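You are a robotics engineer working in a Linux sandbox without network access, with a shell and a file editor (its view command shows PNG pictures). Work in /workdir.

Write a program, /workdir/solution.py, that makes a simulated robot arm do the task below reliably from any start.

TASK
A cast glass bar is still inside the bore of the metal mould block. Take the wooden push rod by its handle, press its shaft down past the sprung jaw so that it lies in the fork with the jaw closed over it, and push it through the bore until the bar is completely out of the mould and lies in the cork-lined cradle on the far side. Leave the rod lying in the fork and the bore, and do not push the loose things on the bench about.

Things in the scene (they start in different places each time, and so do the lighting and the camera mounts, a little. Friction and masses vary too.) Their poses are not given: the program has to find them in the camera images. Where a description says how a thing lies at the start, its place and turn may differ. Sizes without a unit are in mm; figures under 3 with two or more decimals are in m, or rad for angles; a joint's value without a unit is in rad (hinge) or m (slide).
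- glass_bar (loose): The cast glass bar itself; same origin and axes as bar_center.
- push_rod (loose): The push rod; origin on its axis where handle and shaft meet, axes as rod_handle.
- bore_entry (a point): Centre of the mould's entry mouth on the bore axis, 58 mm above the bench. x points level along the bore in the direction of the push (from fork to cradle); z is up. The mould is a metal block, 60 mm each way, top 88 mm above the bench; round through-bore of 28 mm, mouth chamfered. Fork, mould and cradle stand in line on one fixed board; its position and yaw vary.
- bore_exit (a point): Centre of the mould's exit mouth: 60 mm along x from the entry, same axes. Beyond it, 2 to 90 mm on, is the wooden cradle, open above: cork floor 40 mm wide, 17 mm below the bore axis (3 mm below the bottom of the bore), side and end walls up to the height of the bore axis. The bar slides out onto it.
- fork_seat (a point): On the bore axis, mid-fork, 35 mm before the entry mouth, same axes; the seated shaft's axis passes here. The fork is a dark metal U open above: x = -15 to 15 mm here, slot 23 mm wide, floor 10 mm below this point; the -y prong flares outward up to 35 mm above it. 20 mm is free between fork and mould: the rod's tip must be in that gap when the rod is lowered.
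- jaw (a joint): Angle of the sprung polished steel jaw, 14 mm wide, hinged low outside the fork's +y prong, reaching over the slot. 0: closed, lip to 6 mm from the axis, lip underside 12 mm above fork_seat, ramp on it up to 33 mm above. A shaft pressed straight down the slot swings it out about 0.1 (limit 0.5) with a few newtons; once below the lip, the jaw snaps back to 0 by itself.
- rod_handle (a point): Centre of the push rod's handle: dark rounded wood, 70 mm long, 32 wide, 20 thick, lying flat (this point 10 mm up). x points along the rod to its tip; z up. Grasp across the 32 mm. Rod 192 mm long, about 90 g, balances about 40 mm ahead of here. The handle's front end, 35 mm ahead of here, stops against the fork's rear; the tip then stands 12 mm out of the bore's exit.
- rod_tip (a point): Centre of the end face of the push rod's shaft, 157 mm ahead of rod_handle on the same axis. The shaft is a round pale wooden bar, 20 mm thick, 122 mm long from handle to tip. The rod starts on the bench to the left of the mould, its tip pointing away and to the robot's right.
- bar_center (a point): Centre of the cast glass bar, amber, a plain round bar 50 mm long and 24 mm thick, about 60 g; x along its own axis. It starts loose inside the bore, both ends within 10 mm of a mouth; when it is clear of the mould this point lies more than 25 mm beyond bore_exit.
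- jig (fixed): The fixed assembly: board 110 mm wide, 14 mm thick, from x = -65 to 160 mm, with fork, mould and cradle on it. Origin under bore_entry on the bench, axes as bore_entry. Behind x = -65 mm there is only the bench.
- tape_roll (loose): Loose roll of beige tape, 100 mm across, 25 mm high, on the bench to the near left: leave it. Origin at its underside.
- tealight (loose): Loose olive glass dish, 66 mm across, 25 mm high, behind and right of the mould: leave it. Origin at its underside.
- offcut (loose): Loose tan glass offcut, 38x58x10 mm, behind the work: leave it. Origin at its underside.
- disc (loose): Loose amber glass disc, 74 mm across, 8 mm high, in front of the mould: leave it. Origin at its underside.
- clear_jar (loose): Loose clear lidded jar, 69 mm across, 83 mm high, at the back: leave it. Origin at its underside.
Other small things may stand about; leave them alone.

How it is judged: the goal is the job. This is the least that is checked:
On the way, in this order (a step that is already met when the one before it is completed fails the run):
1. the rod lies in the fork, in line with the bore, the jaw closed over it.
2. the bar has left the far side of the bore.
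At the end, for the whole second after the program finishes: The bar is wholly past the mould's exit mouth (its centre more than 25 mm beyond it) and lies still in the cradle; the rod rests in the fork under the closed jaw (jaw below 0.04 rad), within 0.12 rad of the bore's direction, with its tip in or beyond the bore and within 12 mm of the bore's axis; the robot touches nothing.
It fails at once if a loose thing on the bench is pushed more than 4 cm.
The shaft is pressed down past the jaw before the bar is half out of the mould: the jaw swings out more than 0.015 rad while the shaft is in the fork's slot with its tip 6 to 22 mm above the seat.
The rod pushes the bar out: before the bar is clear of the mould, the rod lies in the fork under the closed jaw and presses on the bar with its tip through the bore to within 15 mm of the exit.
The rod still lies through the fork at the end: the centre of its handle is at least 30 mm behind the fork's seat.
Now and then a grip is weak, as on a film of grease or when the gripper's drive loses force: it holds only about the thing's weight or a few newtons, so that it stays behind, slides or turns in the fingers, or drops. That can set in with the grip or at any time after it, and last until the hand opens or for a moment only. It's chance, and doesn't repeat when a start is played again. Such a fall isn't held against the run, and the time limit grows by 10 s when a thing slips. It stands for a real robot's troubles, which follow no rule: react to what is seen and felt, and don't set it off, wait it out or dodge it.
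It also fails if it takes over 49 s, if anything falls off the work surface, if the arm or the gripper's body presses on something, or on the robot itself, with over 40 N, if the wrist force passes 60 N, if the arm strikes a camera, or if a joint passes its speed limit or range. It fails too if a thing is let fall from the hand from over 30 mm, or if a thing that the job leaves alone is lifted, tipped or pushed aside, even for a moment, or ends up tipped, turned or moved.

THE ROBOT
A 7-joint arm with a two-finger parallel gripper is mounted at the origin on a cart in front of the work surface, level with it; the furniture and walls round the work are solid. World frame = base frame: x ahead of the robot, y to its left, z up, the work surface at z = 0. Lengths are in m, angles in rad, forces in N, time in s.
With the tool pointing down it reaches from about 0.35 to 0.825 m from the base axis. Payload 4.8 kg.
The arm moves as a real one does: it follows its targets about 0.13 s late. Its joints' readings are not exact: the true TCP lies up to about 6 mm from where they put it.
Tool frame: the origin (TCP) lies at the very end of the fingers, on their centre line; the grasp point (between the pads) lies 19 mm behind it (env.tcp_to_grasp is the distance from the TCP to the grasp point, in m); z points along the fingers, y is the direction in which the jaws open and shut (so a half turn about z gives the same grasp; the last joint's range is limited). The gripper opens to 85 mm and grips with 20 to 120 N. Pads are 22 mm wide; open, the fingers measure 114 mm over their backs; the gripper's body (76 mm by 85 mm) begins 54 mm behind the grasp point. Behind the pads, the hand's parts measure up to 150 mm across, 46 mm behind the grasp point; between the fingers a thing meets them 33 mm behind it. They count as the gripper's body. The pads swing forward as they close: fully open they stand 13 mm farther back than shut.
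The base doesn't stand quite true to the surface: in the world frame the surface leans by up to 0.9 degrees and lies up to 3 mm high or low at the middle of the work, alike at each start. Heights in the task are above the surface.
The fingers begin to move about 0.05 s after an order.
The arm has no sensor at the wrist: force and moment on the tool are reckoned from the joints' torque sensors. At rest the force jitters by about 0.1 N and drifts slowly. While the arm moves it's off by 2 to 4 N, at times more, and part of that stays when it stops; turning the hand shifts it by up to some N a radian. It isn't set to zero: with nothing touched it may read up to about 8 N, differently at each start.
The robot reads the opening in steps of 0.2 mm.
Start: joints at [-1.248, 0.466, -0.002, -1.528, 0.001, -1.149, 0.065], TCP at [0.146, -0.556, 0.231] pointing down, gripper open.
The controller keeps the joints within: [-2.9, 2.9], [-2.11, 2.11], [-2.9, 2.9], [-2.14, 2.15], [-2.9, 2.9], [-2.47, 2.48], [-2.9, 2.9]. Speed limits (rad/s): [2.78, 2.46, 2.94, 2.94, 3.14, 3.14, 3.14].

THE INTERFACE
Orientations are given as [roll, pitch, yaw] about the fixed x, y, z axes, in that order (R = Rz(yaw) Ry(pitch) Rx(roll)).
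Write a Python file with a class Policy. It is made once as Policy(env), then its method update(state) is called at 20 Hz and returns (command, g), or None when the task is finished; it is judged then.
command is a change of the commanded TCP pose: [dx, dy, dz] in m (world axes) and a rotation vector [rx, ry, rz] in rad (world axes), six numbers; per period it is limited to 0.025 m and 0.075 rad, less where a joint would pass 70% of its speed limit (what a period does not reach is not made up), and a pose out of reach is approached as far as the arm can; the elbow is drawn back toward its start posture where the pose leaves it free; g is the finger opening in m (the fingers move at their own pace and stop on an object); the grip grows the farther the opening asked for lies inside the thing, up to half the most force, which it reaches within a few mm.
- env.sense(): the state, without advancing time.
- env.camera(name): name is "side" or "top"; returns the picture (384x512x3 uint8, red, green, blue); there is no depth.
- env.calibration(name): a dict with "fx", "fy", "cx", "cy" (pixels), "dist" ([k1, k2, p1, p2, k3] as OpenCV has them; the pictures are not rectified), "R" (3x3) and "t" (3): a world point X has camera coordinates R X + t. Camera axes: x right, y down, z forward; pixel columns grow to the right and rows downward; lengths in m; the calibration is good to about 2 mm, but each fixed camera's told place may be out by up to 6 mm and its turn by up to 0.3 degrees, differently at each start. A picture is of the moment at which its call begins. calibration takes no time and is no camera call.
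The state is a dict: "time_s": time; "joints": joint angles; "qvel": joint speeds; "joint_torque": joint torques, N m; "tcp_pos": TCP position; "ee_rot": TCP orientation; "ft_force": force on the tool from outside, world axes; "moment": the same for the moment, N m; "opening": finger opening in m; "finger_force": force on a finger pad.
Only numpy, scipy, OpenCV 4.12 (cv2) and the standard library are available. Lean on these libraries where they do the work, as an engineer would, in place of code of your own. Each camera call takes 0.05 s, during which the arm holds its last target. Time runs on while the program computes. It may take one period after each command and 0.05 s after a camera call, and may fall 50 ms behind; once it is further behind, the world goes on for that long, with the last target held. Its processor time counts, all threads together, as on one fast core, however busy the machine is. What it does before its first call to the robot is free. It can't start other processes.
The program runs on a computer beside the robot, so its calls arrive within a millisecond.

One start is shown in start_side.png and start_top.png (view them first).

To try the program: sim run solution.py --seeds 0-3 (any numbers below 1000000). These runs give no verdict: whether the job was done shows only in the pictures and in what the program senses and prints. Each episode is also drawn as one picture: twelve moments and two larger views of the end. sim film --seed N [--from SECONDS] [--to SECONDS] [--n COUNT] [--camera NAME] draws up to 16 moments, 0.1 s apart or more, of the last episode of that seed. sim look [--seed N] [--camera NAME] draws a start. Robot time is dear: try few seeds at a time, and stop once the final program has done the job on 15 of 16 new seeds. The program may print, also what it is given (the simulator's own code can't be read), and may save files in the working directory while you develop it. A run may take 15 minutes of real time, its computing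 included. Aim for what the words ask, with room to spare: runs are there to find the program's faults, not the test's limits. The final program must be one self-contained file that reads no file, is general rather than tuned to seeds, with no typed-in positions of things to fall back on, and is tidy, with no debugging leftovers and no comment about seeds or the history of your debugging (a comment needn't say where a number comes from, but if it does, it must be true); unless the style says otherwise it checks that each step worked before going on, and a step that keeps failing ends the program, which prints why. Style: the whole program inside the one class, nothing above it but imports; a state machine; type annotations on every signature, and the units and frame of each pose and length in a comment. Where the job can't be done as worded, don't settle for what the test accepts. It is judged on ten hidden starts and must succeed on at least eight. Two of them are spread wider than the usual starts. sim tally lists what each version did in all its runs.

View /workdir/start_side.png

View /workdir/start_top.png

```bash
cd /workdir; ls -la; sim --help; sim run --help; sim look --help; sim film --help; nproc; python3 -c "import cv2,scipy,numpy;print(cv2.__version__,scipy.__version__,numpy.__version__)"
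```

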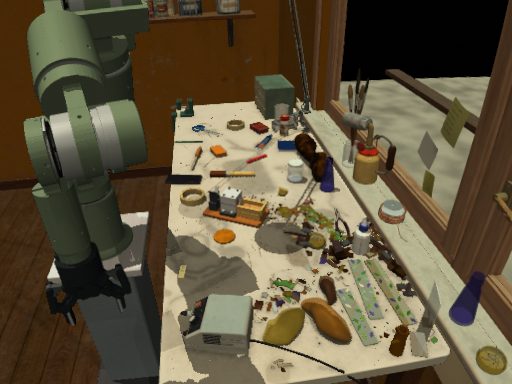

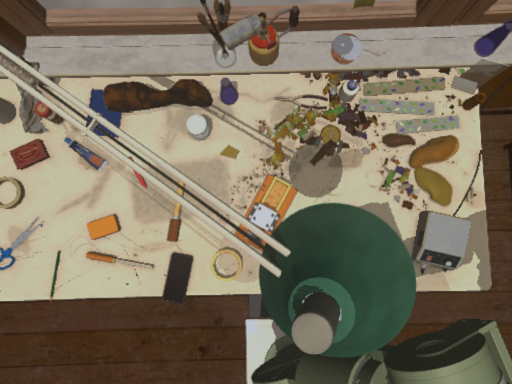

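```text
total 584
drwxr-xr-x  3 agent agent   4096 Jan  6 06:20 .
drwxr-xr-x 23 root  root    4096 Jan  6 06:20 ..
drwxr-xr-x  2 agent agent   4096 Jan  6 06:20 pics
-rw-r--r--  1 agent agent 289536 Jan  1  1970 start_side.png
-rw-r--r--  1 agent agent 293370 Jan  1  1970 start_top.png
usage: sim [-h] {run,look,film,tally} ...

positional arguments:
  {run,look,film,tally}

options:
  -h, --help            show this help message and exit
usage: sim run [-h] [--seeds SEEDS] [--film] program

positional arguments:
  program

options:
  -h, --help     show this help message and exit
  --seeds SEEDS
  --film
usage: sim look [-h] [--seed SEED] [--camera CAMERA]

options:
  -h, --help       show this help message and exit
  --seed SEED
  --camera CAMERA
usage: sim film [-h] [--seed SEED] [--from START] [--to STOP] [--n N]
                [--camera CAMERA]

options:
  -h, --help       show this help message and exit
  --seed SEED
  --from START
  --to STOP
  --n N
  --camera CAMERA
4
4.12.0 1.16.1 2.3.5
```

```bash
cd /workdir; sim look --seed 1; sim look --seed 2 --camera top; ls pics; sim tally
cat > cap.py <<'E'
import numpy as np, cv2, pickle, os, time
class Policy:
    def __init__(s, env):
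        s.env=env
        d={n:(env.camera(n),env.calibration(n)) for n in ('side','top')}
        d['more']=[(env.camera('side'),env.camera('top')) for i in range(2)]
        d['st']=env.sense()
        os.makedirs('data',exist_ok=True)
        k=len(os.listdir('data'))
        pickle.dump(d,open('data/c%d_%d.pkl'%(k,int(time.time()*1000)%100000),'wb'))
        print(k,d['side'][1],d['top'][1],d['st'],env.tcp_to_grasp, [a for a in dir(env) if a[0]!='_'])
    def update(s,st): return None
E
sim run cap.py --seeds 0-1; ls data pics
```

```text
picture: /workdir/pics/look_1.png
picture: /workdir/pics/look_2.png
look_1.png
look_2.png
no runs yet
seed 0: ran (1.6 s)
  peaks (forces smoothed over 0.04 s; joint_speed as a share of its limit): {'wrist_N': 0.03, 'joint_speed': 0.0}
  printed:
    1 {'fx': 388.01156610202935, 'fy': 388.01156610202935, 'cx': 249.1513557267646, 'cy': 195.08413258643188, 'dist': array([-0.1091698,  0.       ,  0.       ,  0.       ,  0.       ]), 'R': array([[ 0.98708755, -0.15778009, -0.02763354],
           [-0.10886038, -0.53422047, -0.83830657],
           [ 0.11750568,  0.83049018, -0.54449837]]), 't': array([-0.50526148,  0.16034382,  1.30031972])} {'fx': 431.6517200627011, 'fy': 431.6517200627011, 'cx': 260.221781180252, 'cy': 188.01901556797742, 'dist': array([0.05640889, 0.        , 0.        , 0.        , 0.        ]), 'R': array([[ 0.00265779, -0.99997036, -0.00722534],
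           [-0.9969431 , -0.00208541, -0.07810312],
           [ 0.07808574,  0.00741083, -0.9969191 ]]), 't': array([0.11514591, 0.55088219, 1.33449855])} {'time_s': 0.3, 'joints': array([-1.24759873e+00,  4.66214362e-01, -1.53104001e-03, -1.52819805e+00,
            8.61059738e-04, -1.14870280e+00,  6.45990430e-02]), 'qvel': array([-1.15618683e-03,  1.80549642e-03, -8.17661002e-04, -1.42613539e-03,
           -2.11511355e-04,  6.02448147e-04, -6.93710291e-05]), 'joint_torque': array([-1.51626364e+00, -7.48540130e+01, -5.91541887e+00,  2.92556215e+01,
           -2.10525489e+00,  4.82178123e-01,  7.45015260e-02]), 'tcp_pos': array([ 0.14597744, -0.55565632,  0.23059502]), 'ee_rot': array([ 3.14159099e+00,  1.52505863e-03, -1.31388128e+00]), 'ft_force': array([ 2.07487172,  1.7788645 , -3.09032514]), 'moment': array([ 0.30453958, -0.20728618,  0.07544591]), 'finger_force': 0.0, 'opening': 0.085386} 0.0187 ['MotionError', 'calibration', 'camera', 'sense', 'tcp_to_grasp']
seed 1: ran (1.6 s)
  peaks (forces smoothed over 0.04 s; joint_speed as a share of its limit): {'wrist_N': 0.03, 'joint_speed': 0.0}
  printed:
    0 {'fx': 388.01156610202935, 'fy': 388.01156610202935, 'cx': 249.1513557267646, 'cy': 195.08413258643188, 'dist': array([-0.1091698,  0.       ,  0.       ,  0.       ,  0.       ]), 'R': array([[ 0.98999374, -0.14008437, -0.0169932 ],
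           [-0.09368529, -0.5624295 , -0.82152062],
           [ 0.10552472,  0.81489228, -0.56992553]]), 't': array([-0.51262054,  0.13398263,  1.31639934])} {'fx': 431.6517200627011, 'fy': 431.6517200627011, 'cx': 260.221781180252, 'cy': 188.01901556797742, 'dist': array([0.05640889, 0.        , 0.        , 0.        , 0.        ]), 'R': array([[-0.01928072, -0.99980849, -0.00335089],
           [-0.99838061,  0.01943238, -0.05346531],
           [ 0.05352019,  0.00231461, -0.99856409]]), 't': array([0.10889144, 0.51508291, 1.34369327])} {'time_s': 0.3, 'joints': array([-1.24760117e+00,  4.66212058e-01, -1.52782946e-03, -1.52819247e+00,
            8.63075356e-04, -1.14870168e+00,  6.46009280e-02]), 'qvel': array([-0.00115107, -0.00048515, -0.00130078, -0.00057869,  0.00016106,
            0.00206939, -0.00113291]), 'joint_torque': array([ 7.47319732e-01, -7.35634536e+01, -4.12889466e+00,  2.67532033e+01,
           -9.51893274e-01, -5.67897433e-01, -1.54461594e-02]), 'tcp_pos': array([ 0.14597971, -0.55565969,  0.23059805]), 'ee_rot': array([-3.14159045e+00,  1.51628060e-03, -1.31388356e+00]), 'ft_force': array([-0.43091959, -3.40099078, -0.83499872]), 'moment': array([-0.01578315,  0.00281462, -0.0186433 ]), 'finger_force': 0.0, 'opening': 0.085386} 0.0187 ['MotionError', 'calibration', 'camera', 'sense', 'tcp_to_grasp']
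2 run
data:
c0_9398.pkl
c1_15022.pkl

pics:
look_1.png
look_2.png
```

```bash
cd /workdir; rm -r data; cat > cap.py <<'E'
import numpy as np, cv2, pickle, os, time
class Policy:
    def __init__(s, env):
        d={n:(env.camera(n),env.calibration(n)) for n in ('side','top')}
        d['more']=[(env.camera('side'),env.camera('top')) for i in range(3)]
        os.makedirs('data',exist_ok=True)
        k='%d'%(abs(d['top'][1]['t'][0])*1e7)
        pickle.dump(d,open('data/%s.pkl'%k,'wb'))
        print('ID',k)
    def update(s,st): return None
E
sim run cap.py --seeds 0-15 > cap.log; cat > ren.py <<'E'
import re,os
for m in re.finditer(r'seed (\d+):.*?ID (\d+)',open('cap.log').read(),re.S): os.rename('data/%s.pkl'%m[2],'data/s%s.pkl'%m[1])
E
python3 ren.py; ls data
cat > mont.py <<'E'
import pickle,cv2,numpy as np,sys
for cam,box in (('top',(130,130,370,310)),('side',(150,120,350,270))):
  ims=[]
  for s in range(16):
    d=pickle.load(open(f'data/s{s}.pkl','rb'));im=d[cam][0][box[1]:box[3],box[0]:box[2],::-1]
    im=cv2.resize(im,(480,360),interpolation=cv2.INTER_CUBIC);cv2.putText(im,str(s),(5,20),0,.7,(0,0,255),2);ims.append(im)
  cv2.imwrite(f'm_{cam}.png',np.vstack([np.hstack(ims[i:i+4]) for i in range(0,16,4)]))
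E
python3 mont.py
```

View /workdir/m_top.png

View /workdir/m_side.png

```text
s0.pkl
s1.pkl
s10.pkl
s11.pkl
s12.pkl
s13.pkl
s14.pkl
s15.pkl
s2.pkl
s3.pkl
s4.pkl
s5.pkl
s6.pkl
s7.pkl
s8.pkl
s9.pkl
```

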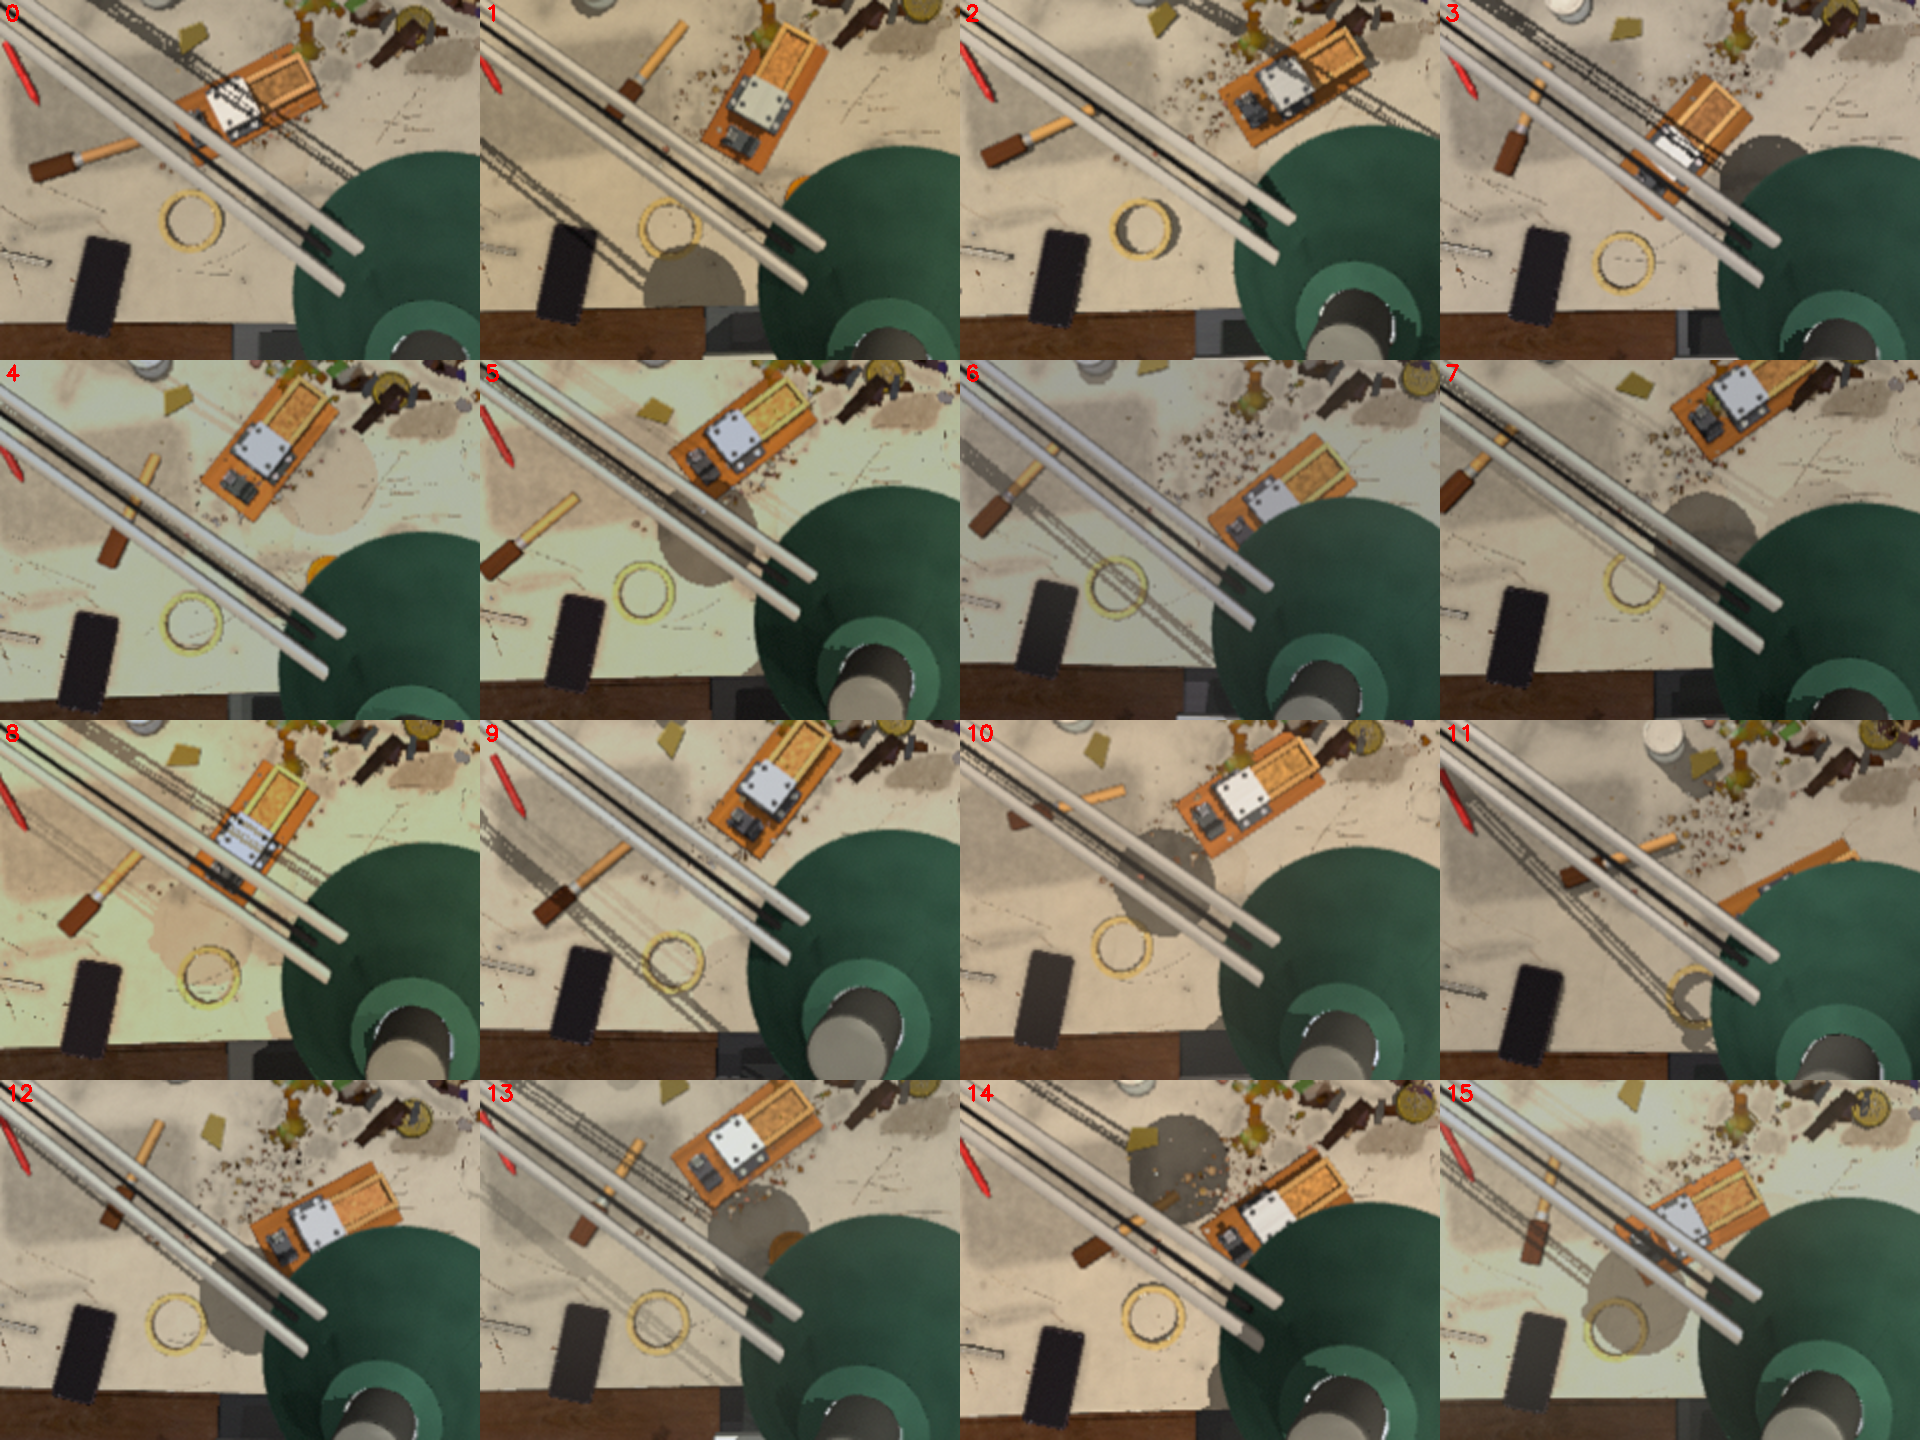

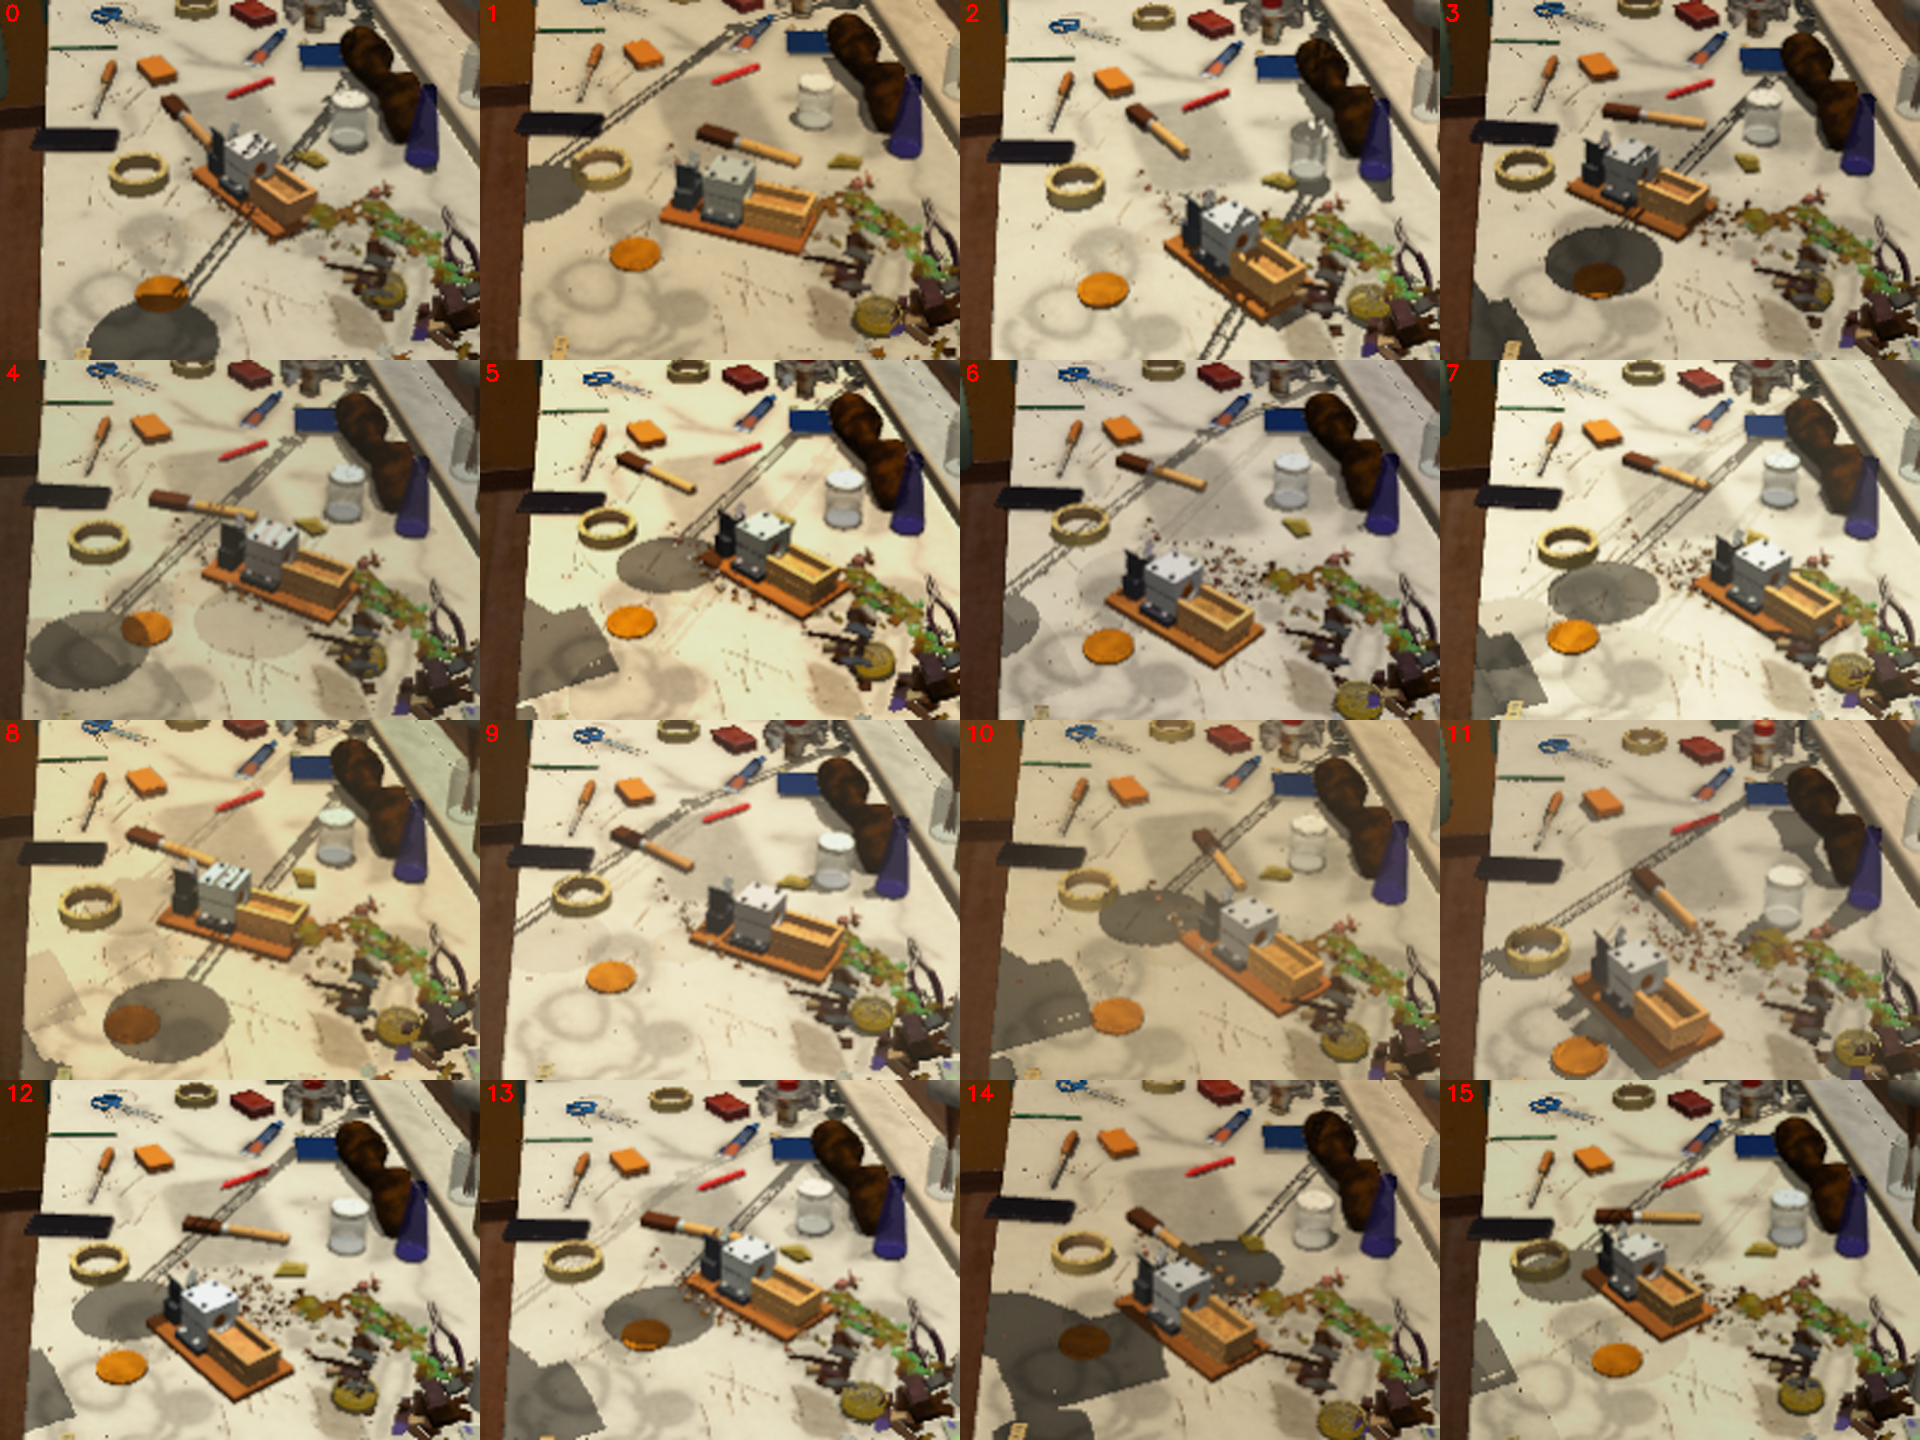

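```bash
cd /workdir; cat > z.py <<'E'
import pickle,cv2,numpy as np
def crop(s,cam,x,y,w=80,h=64,k=8):
    d=pickle.load(open(f'data/s{s}.pkl','rb'))
    im=np.mean([d[cam][0]]+[m[cam=='top'] for m in d['more']],0).astype(np.uint8)
    return cv2.resize(im[y:y+h,x:x+w,::-1],None,fx=k,fy=k,interpolation=cv2.INTER_CUBIC)
cv2.imwrite('z.png',np.vstack([np.hstack([crop(1,'side',218,165),crop(6,'side',205,195),crop(12,'side',205,195)]),np.hstack([crop(1,'top',230,140,h=80),crop(4,'top',225,135,h=80),crop(5,'top',222,130,h=80)])]))
d=pickle.load(open('data/s1.pkl','rb'));print(np.std(d['side'][0].astype(float)-d['more'][0][0]))
E
python3 z.py
```

View /workdir/z.png

```text
0.9265679005152009
```

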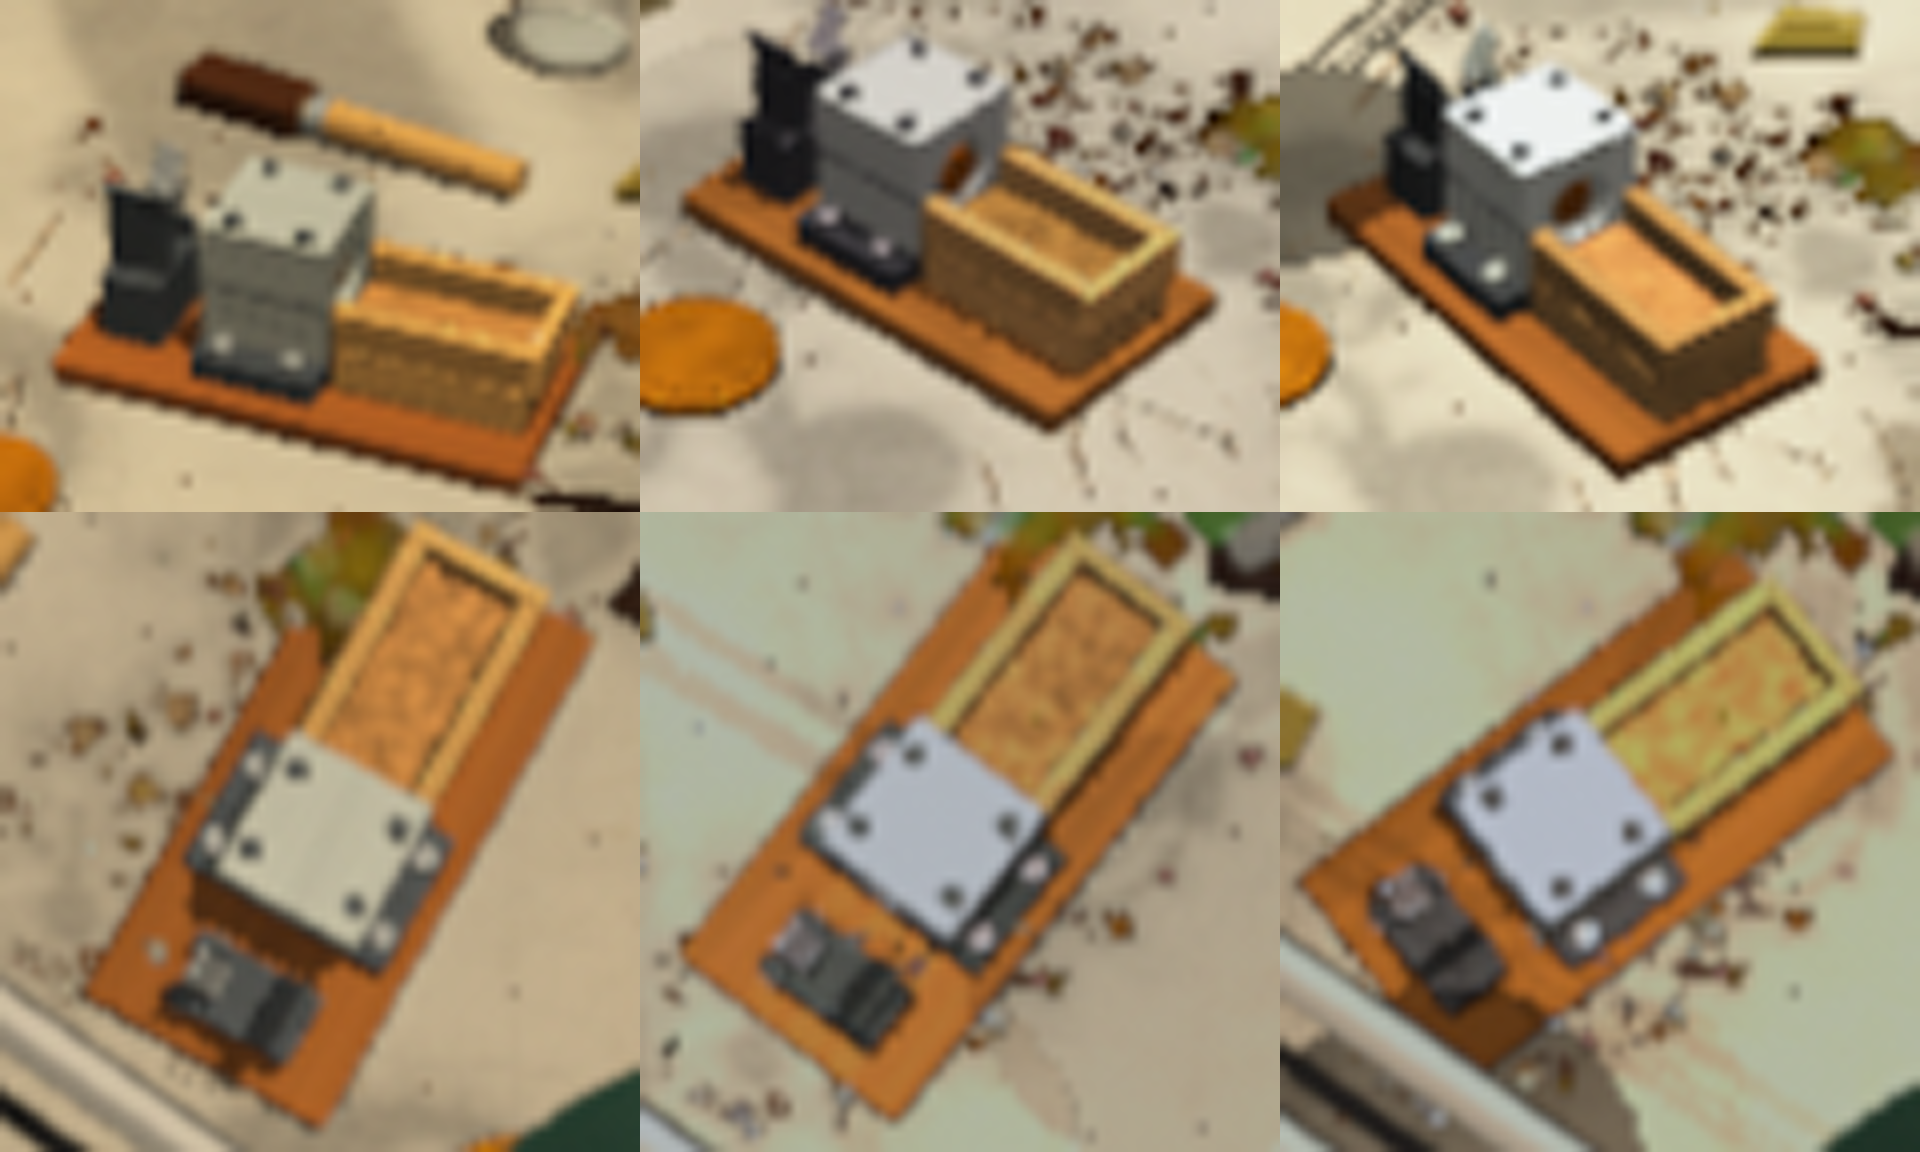

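```bash
cd /workdir; cat > ex.py <<'E'
import pickle,cv2,numpy as np
from scipy.optimize import least_squares
def load(s): return pickle.load(open(f'data/s{s}.pkl','rb'))
def proj(c,X):
    K=np.array([[c['fx'],0,c['cx']],[0,c['fy'],c['cy']],[0,0,1]])
    return cv2.projectPoints(np.asarray(X,float).reshape(-1,3),cv2.Rodrigues(c['R'])[0],c['t'],K,c['dist'])[0][:,0]
def W(p,X):
    c,s=np.cos(p[2]),np.sin(p[2]);return np.asarray(X)/1e3@np.array([[c,s,0],[-s,c,0],[0,0,1]])+[p[0],p[1],0]
def fit(s,cam,o,X,uv):
    c=load(s)[cam][1];uv=(np.array(uv)+.5)/8-.5+o
    r=least_squares(lambda p:(proj(c,W(p,X))-uv).ravel(),[.5,.1,-.7]);print(s,cam,r.x,np.round(r.fun,1));return r.x
def box(x0,x1,y0,y1,z0,z1):
    P=np.array([[x,y,z] for x in(x0,x1) for y in(y0,y1) for z in(z0,z1)]);return [(P[i],P[j]) for i in range(8) for j in range(i) if bin(i^j).count('1')==1]
E_=box(-65,160,-55,55,0,14)+box(0,60,-30,30,14,88)+box(62,156,-26,26,14,58)+box(62,150,-20,20,41,58)+box(-50,-20,-22,22,14,48)+box(0,60,-44,44,14,22)
def show(s,cam,p):
    im,c=load(s)[cam];m=proj(c,W(p,[[45,0,40]]))[0].astype(int)-[40,35];k=12
    o=cv2.resize(im[m[1]:m[1]+70,m[0]:m[0]+80,::-1],None,fx=k,fy=k,interpolation=cv2.INTER_CUBIC)
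    for a,b in E_:
        u=((proj(c,W(p,[a,b]))-m+.5)*k).astype(int);cv2.line(o,tuple(u[0]),tuple(u[1]),(0,255,0),1)
    return o
if __name__=='__main__':
  a=fit(6,'side',[205,195],[[-65,-55,14],[160,-55,14],[160,55,14],[60,-30,88],[0,-30,88]],[[682-640,198],[1050-640,412],[1216-640,292],[922-640,146],[815-640,90]])
  b=fit(12,'side',[205,195],[[-65,-55,14],[160,-55,14],[160,55,14],[60,-30,88],[0,-30,88]],[[1328-1280,205],[1620-1280,462],[1820-1280,362],[1525-1280,178],[1443-1280,116]])
  c=fit(4,'top',[225,135],[[-65,-55,14],[-65,55,14],[160,-55,14],[60,-30,88],[60,30,88]],[[892-640,1120-512],[684-640,955-512],[1237-640,680-512],[1046-640,815-512],[922-640,714-512]])
  d=fit(1,'side',[218,165],[[-65,-55,14],[160,-55,14],[60,-30,88],[0,-30,88]],[[55,360],[522,470],[328,258],[200,230]])
  cv2.imwrite('z.png',np.vstack([np.hstack([show(6,'side',a),show(12,'side',b)]),np.hstack([show(4,'top',c),show(1,'side',d)])]))
E
python3 ex.py
```

View /workdir/z.png

```text
6 side [ 0.46769087  0.03504005 -0.88658724] [-0.3 -0.6  0.3  0.4  0.8 -0.1 -0.8  0.  -0.   0.1]
12 side [ 0.47250761  0.02372554 -1.06788605] [-0.5 -0.5 -0.3  0.5  1.1 -0.1 -0.3  0.1 -0.  -0.3]
4 top [ 0.5679415   0.10905656 -0.69445426] [ 0.4  0.7 -1.2 -0.2  1.1 -0.6  0.1 -0.2 -0.3  0.2]
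1 side [ 0.51720111  0.06629418 -0.53325012] [-0.6  0.1  0.5  0.7  0.1 -0.5  0.  -0.6]
```

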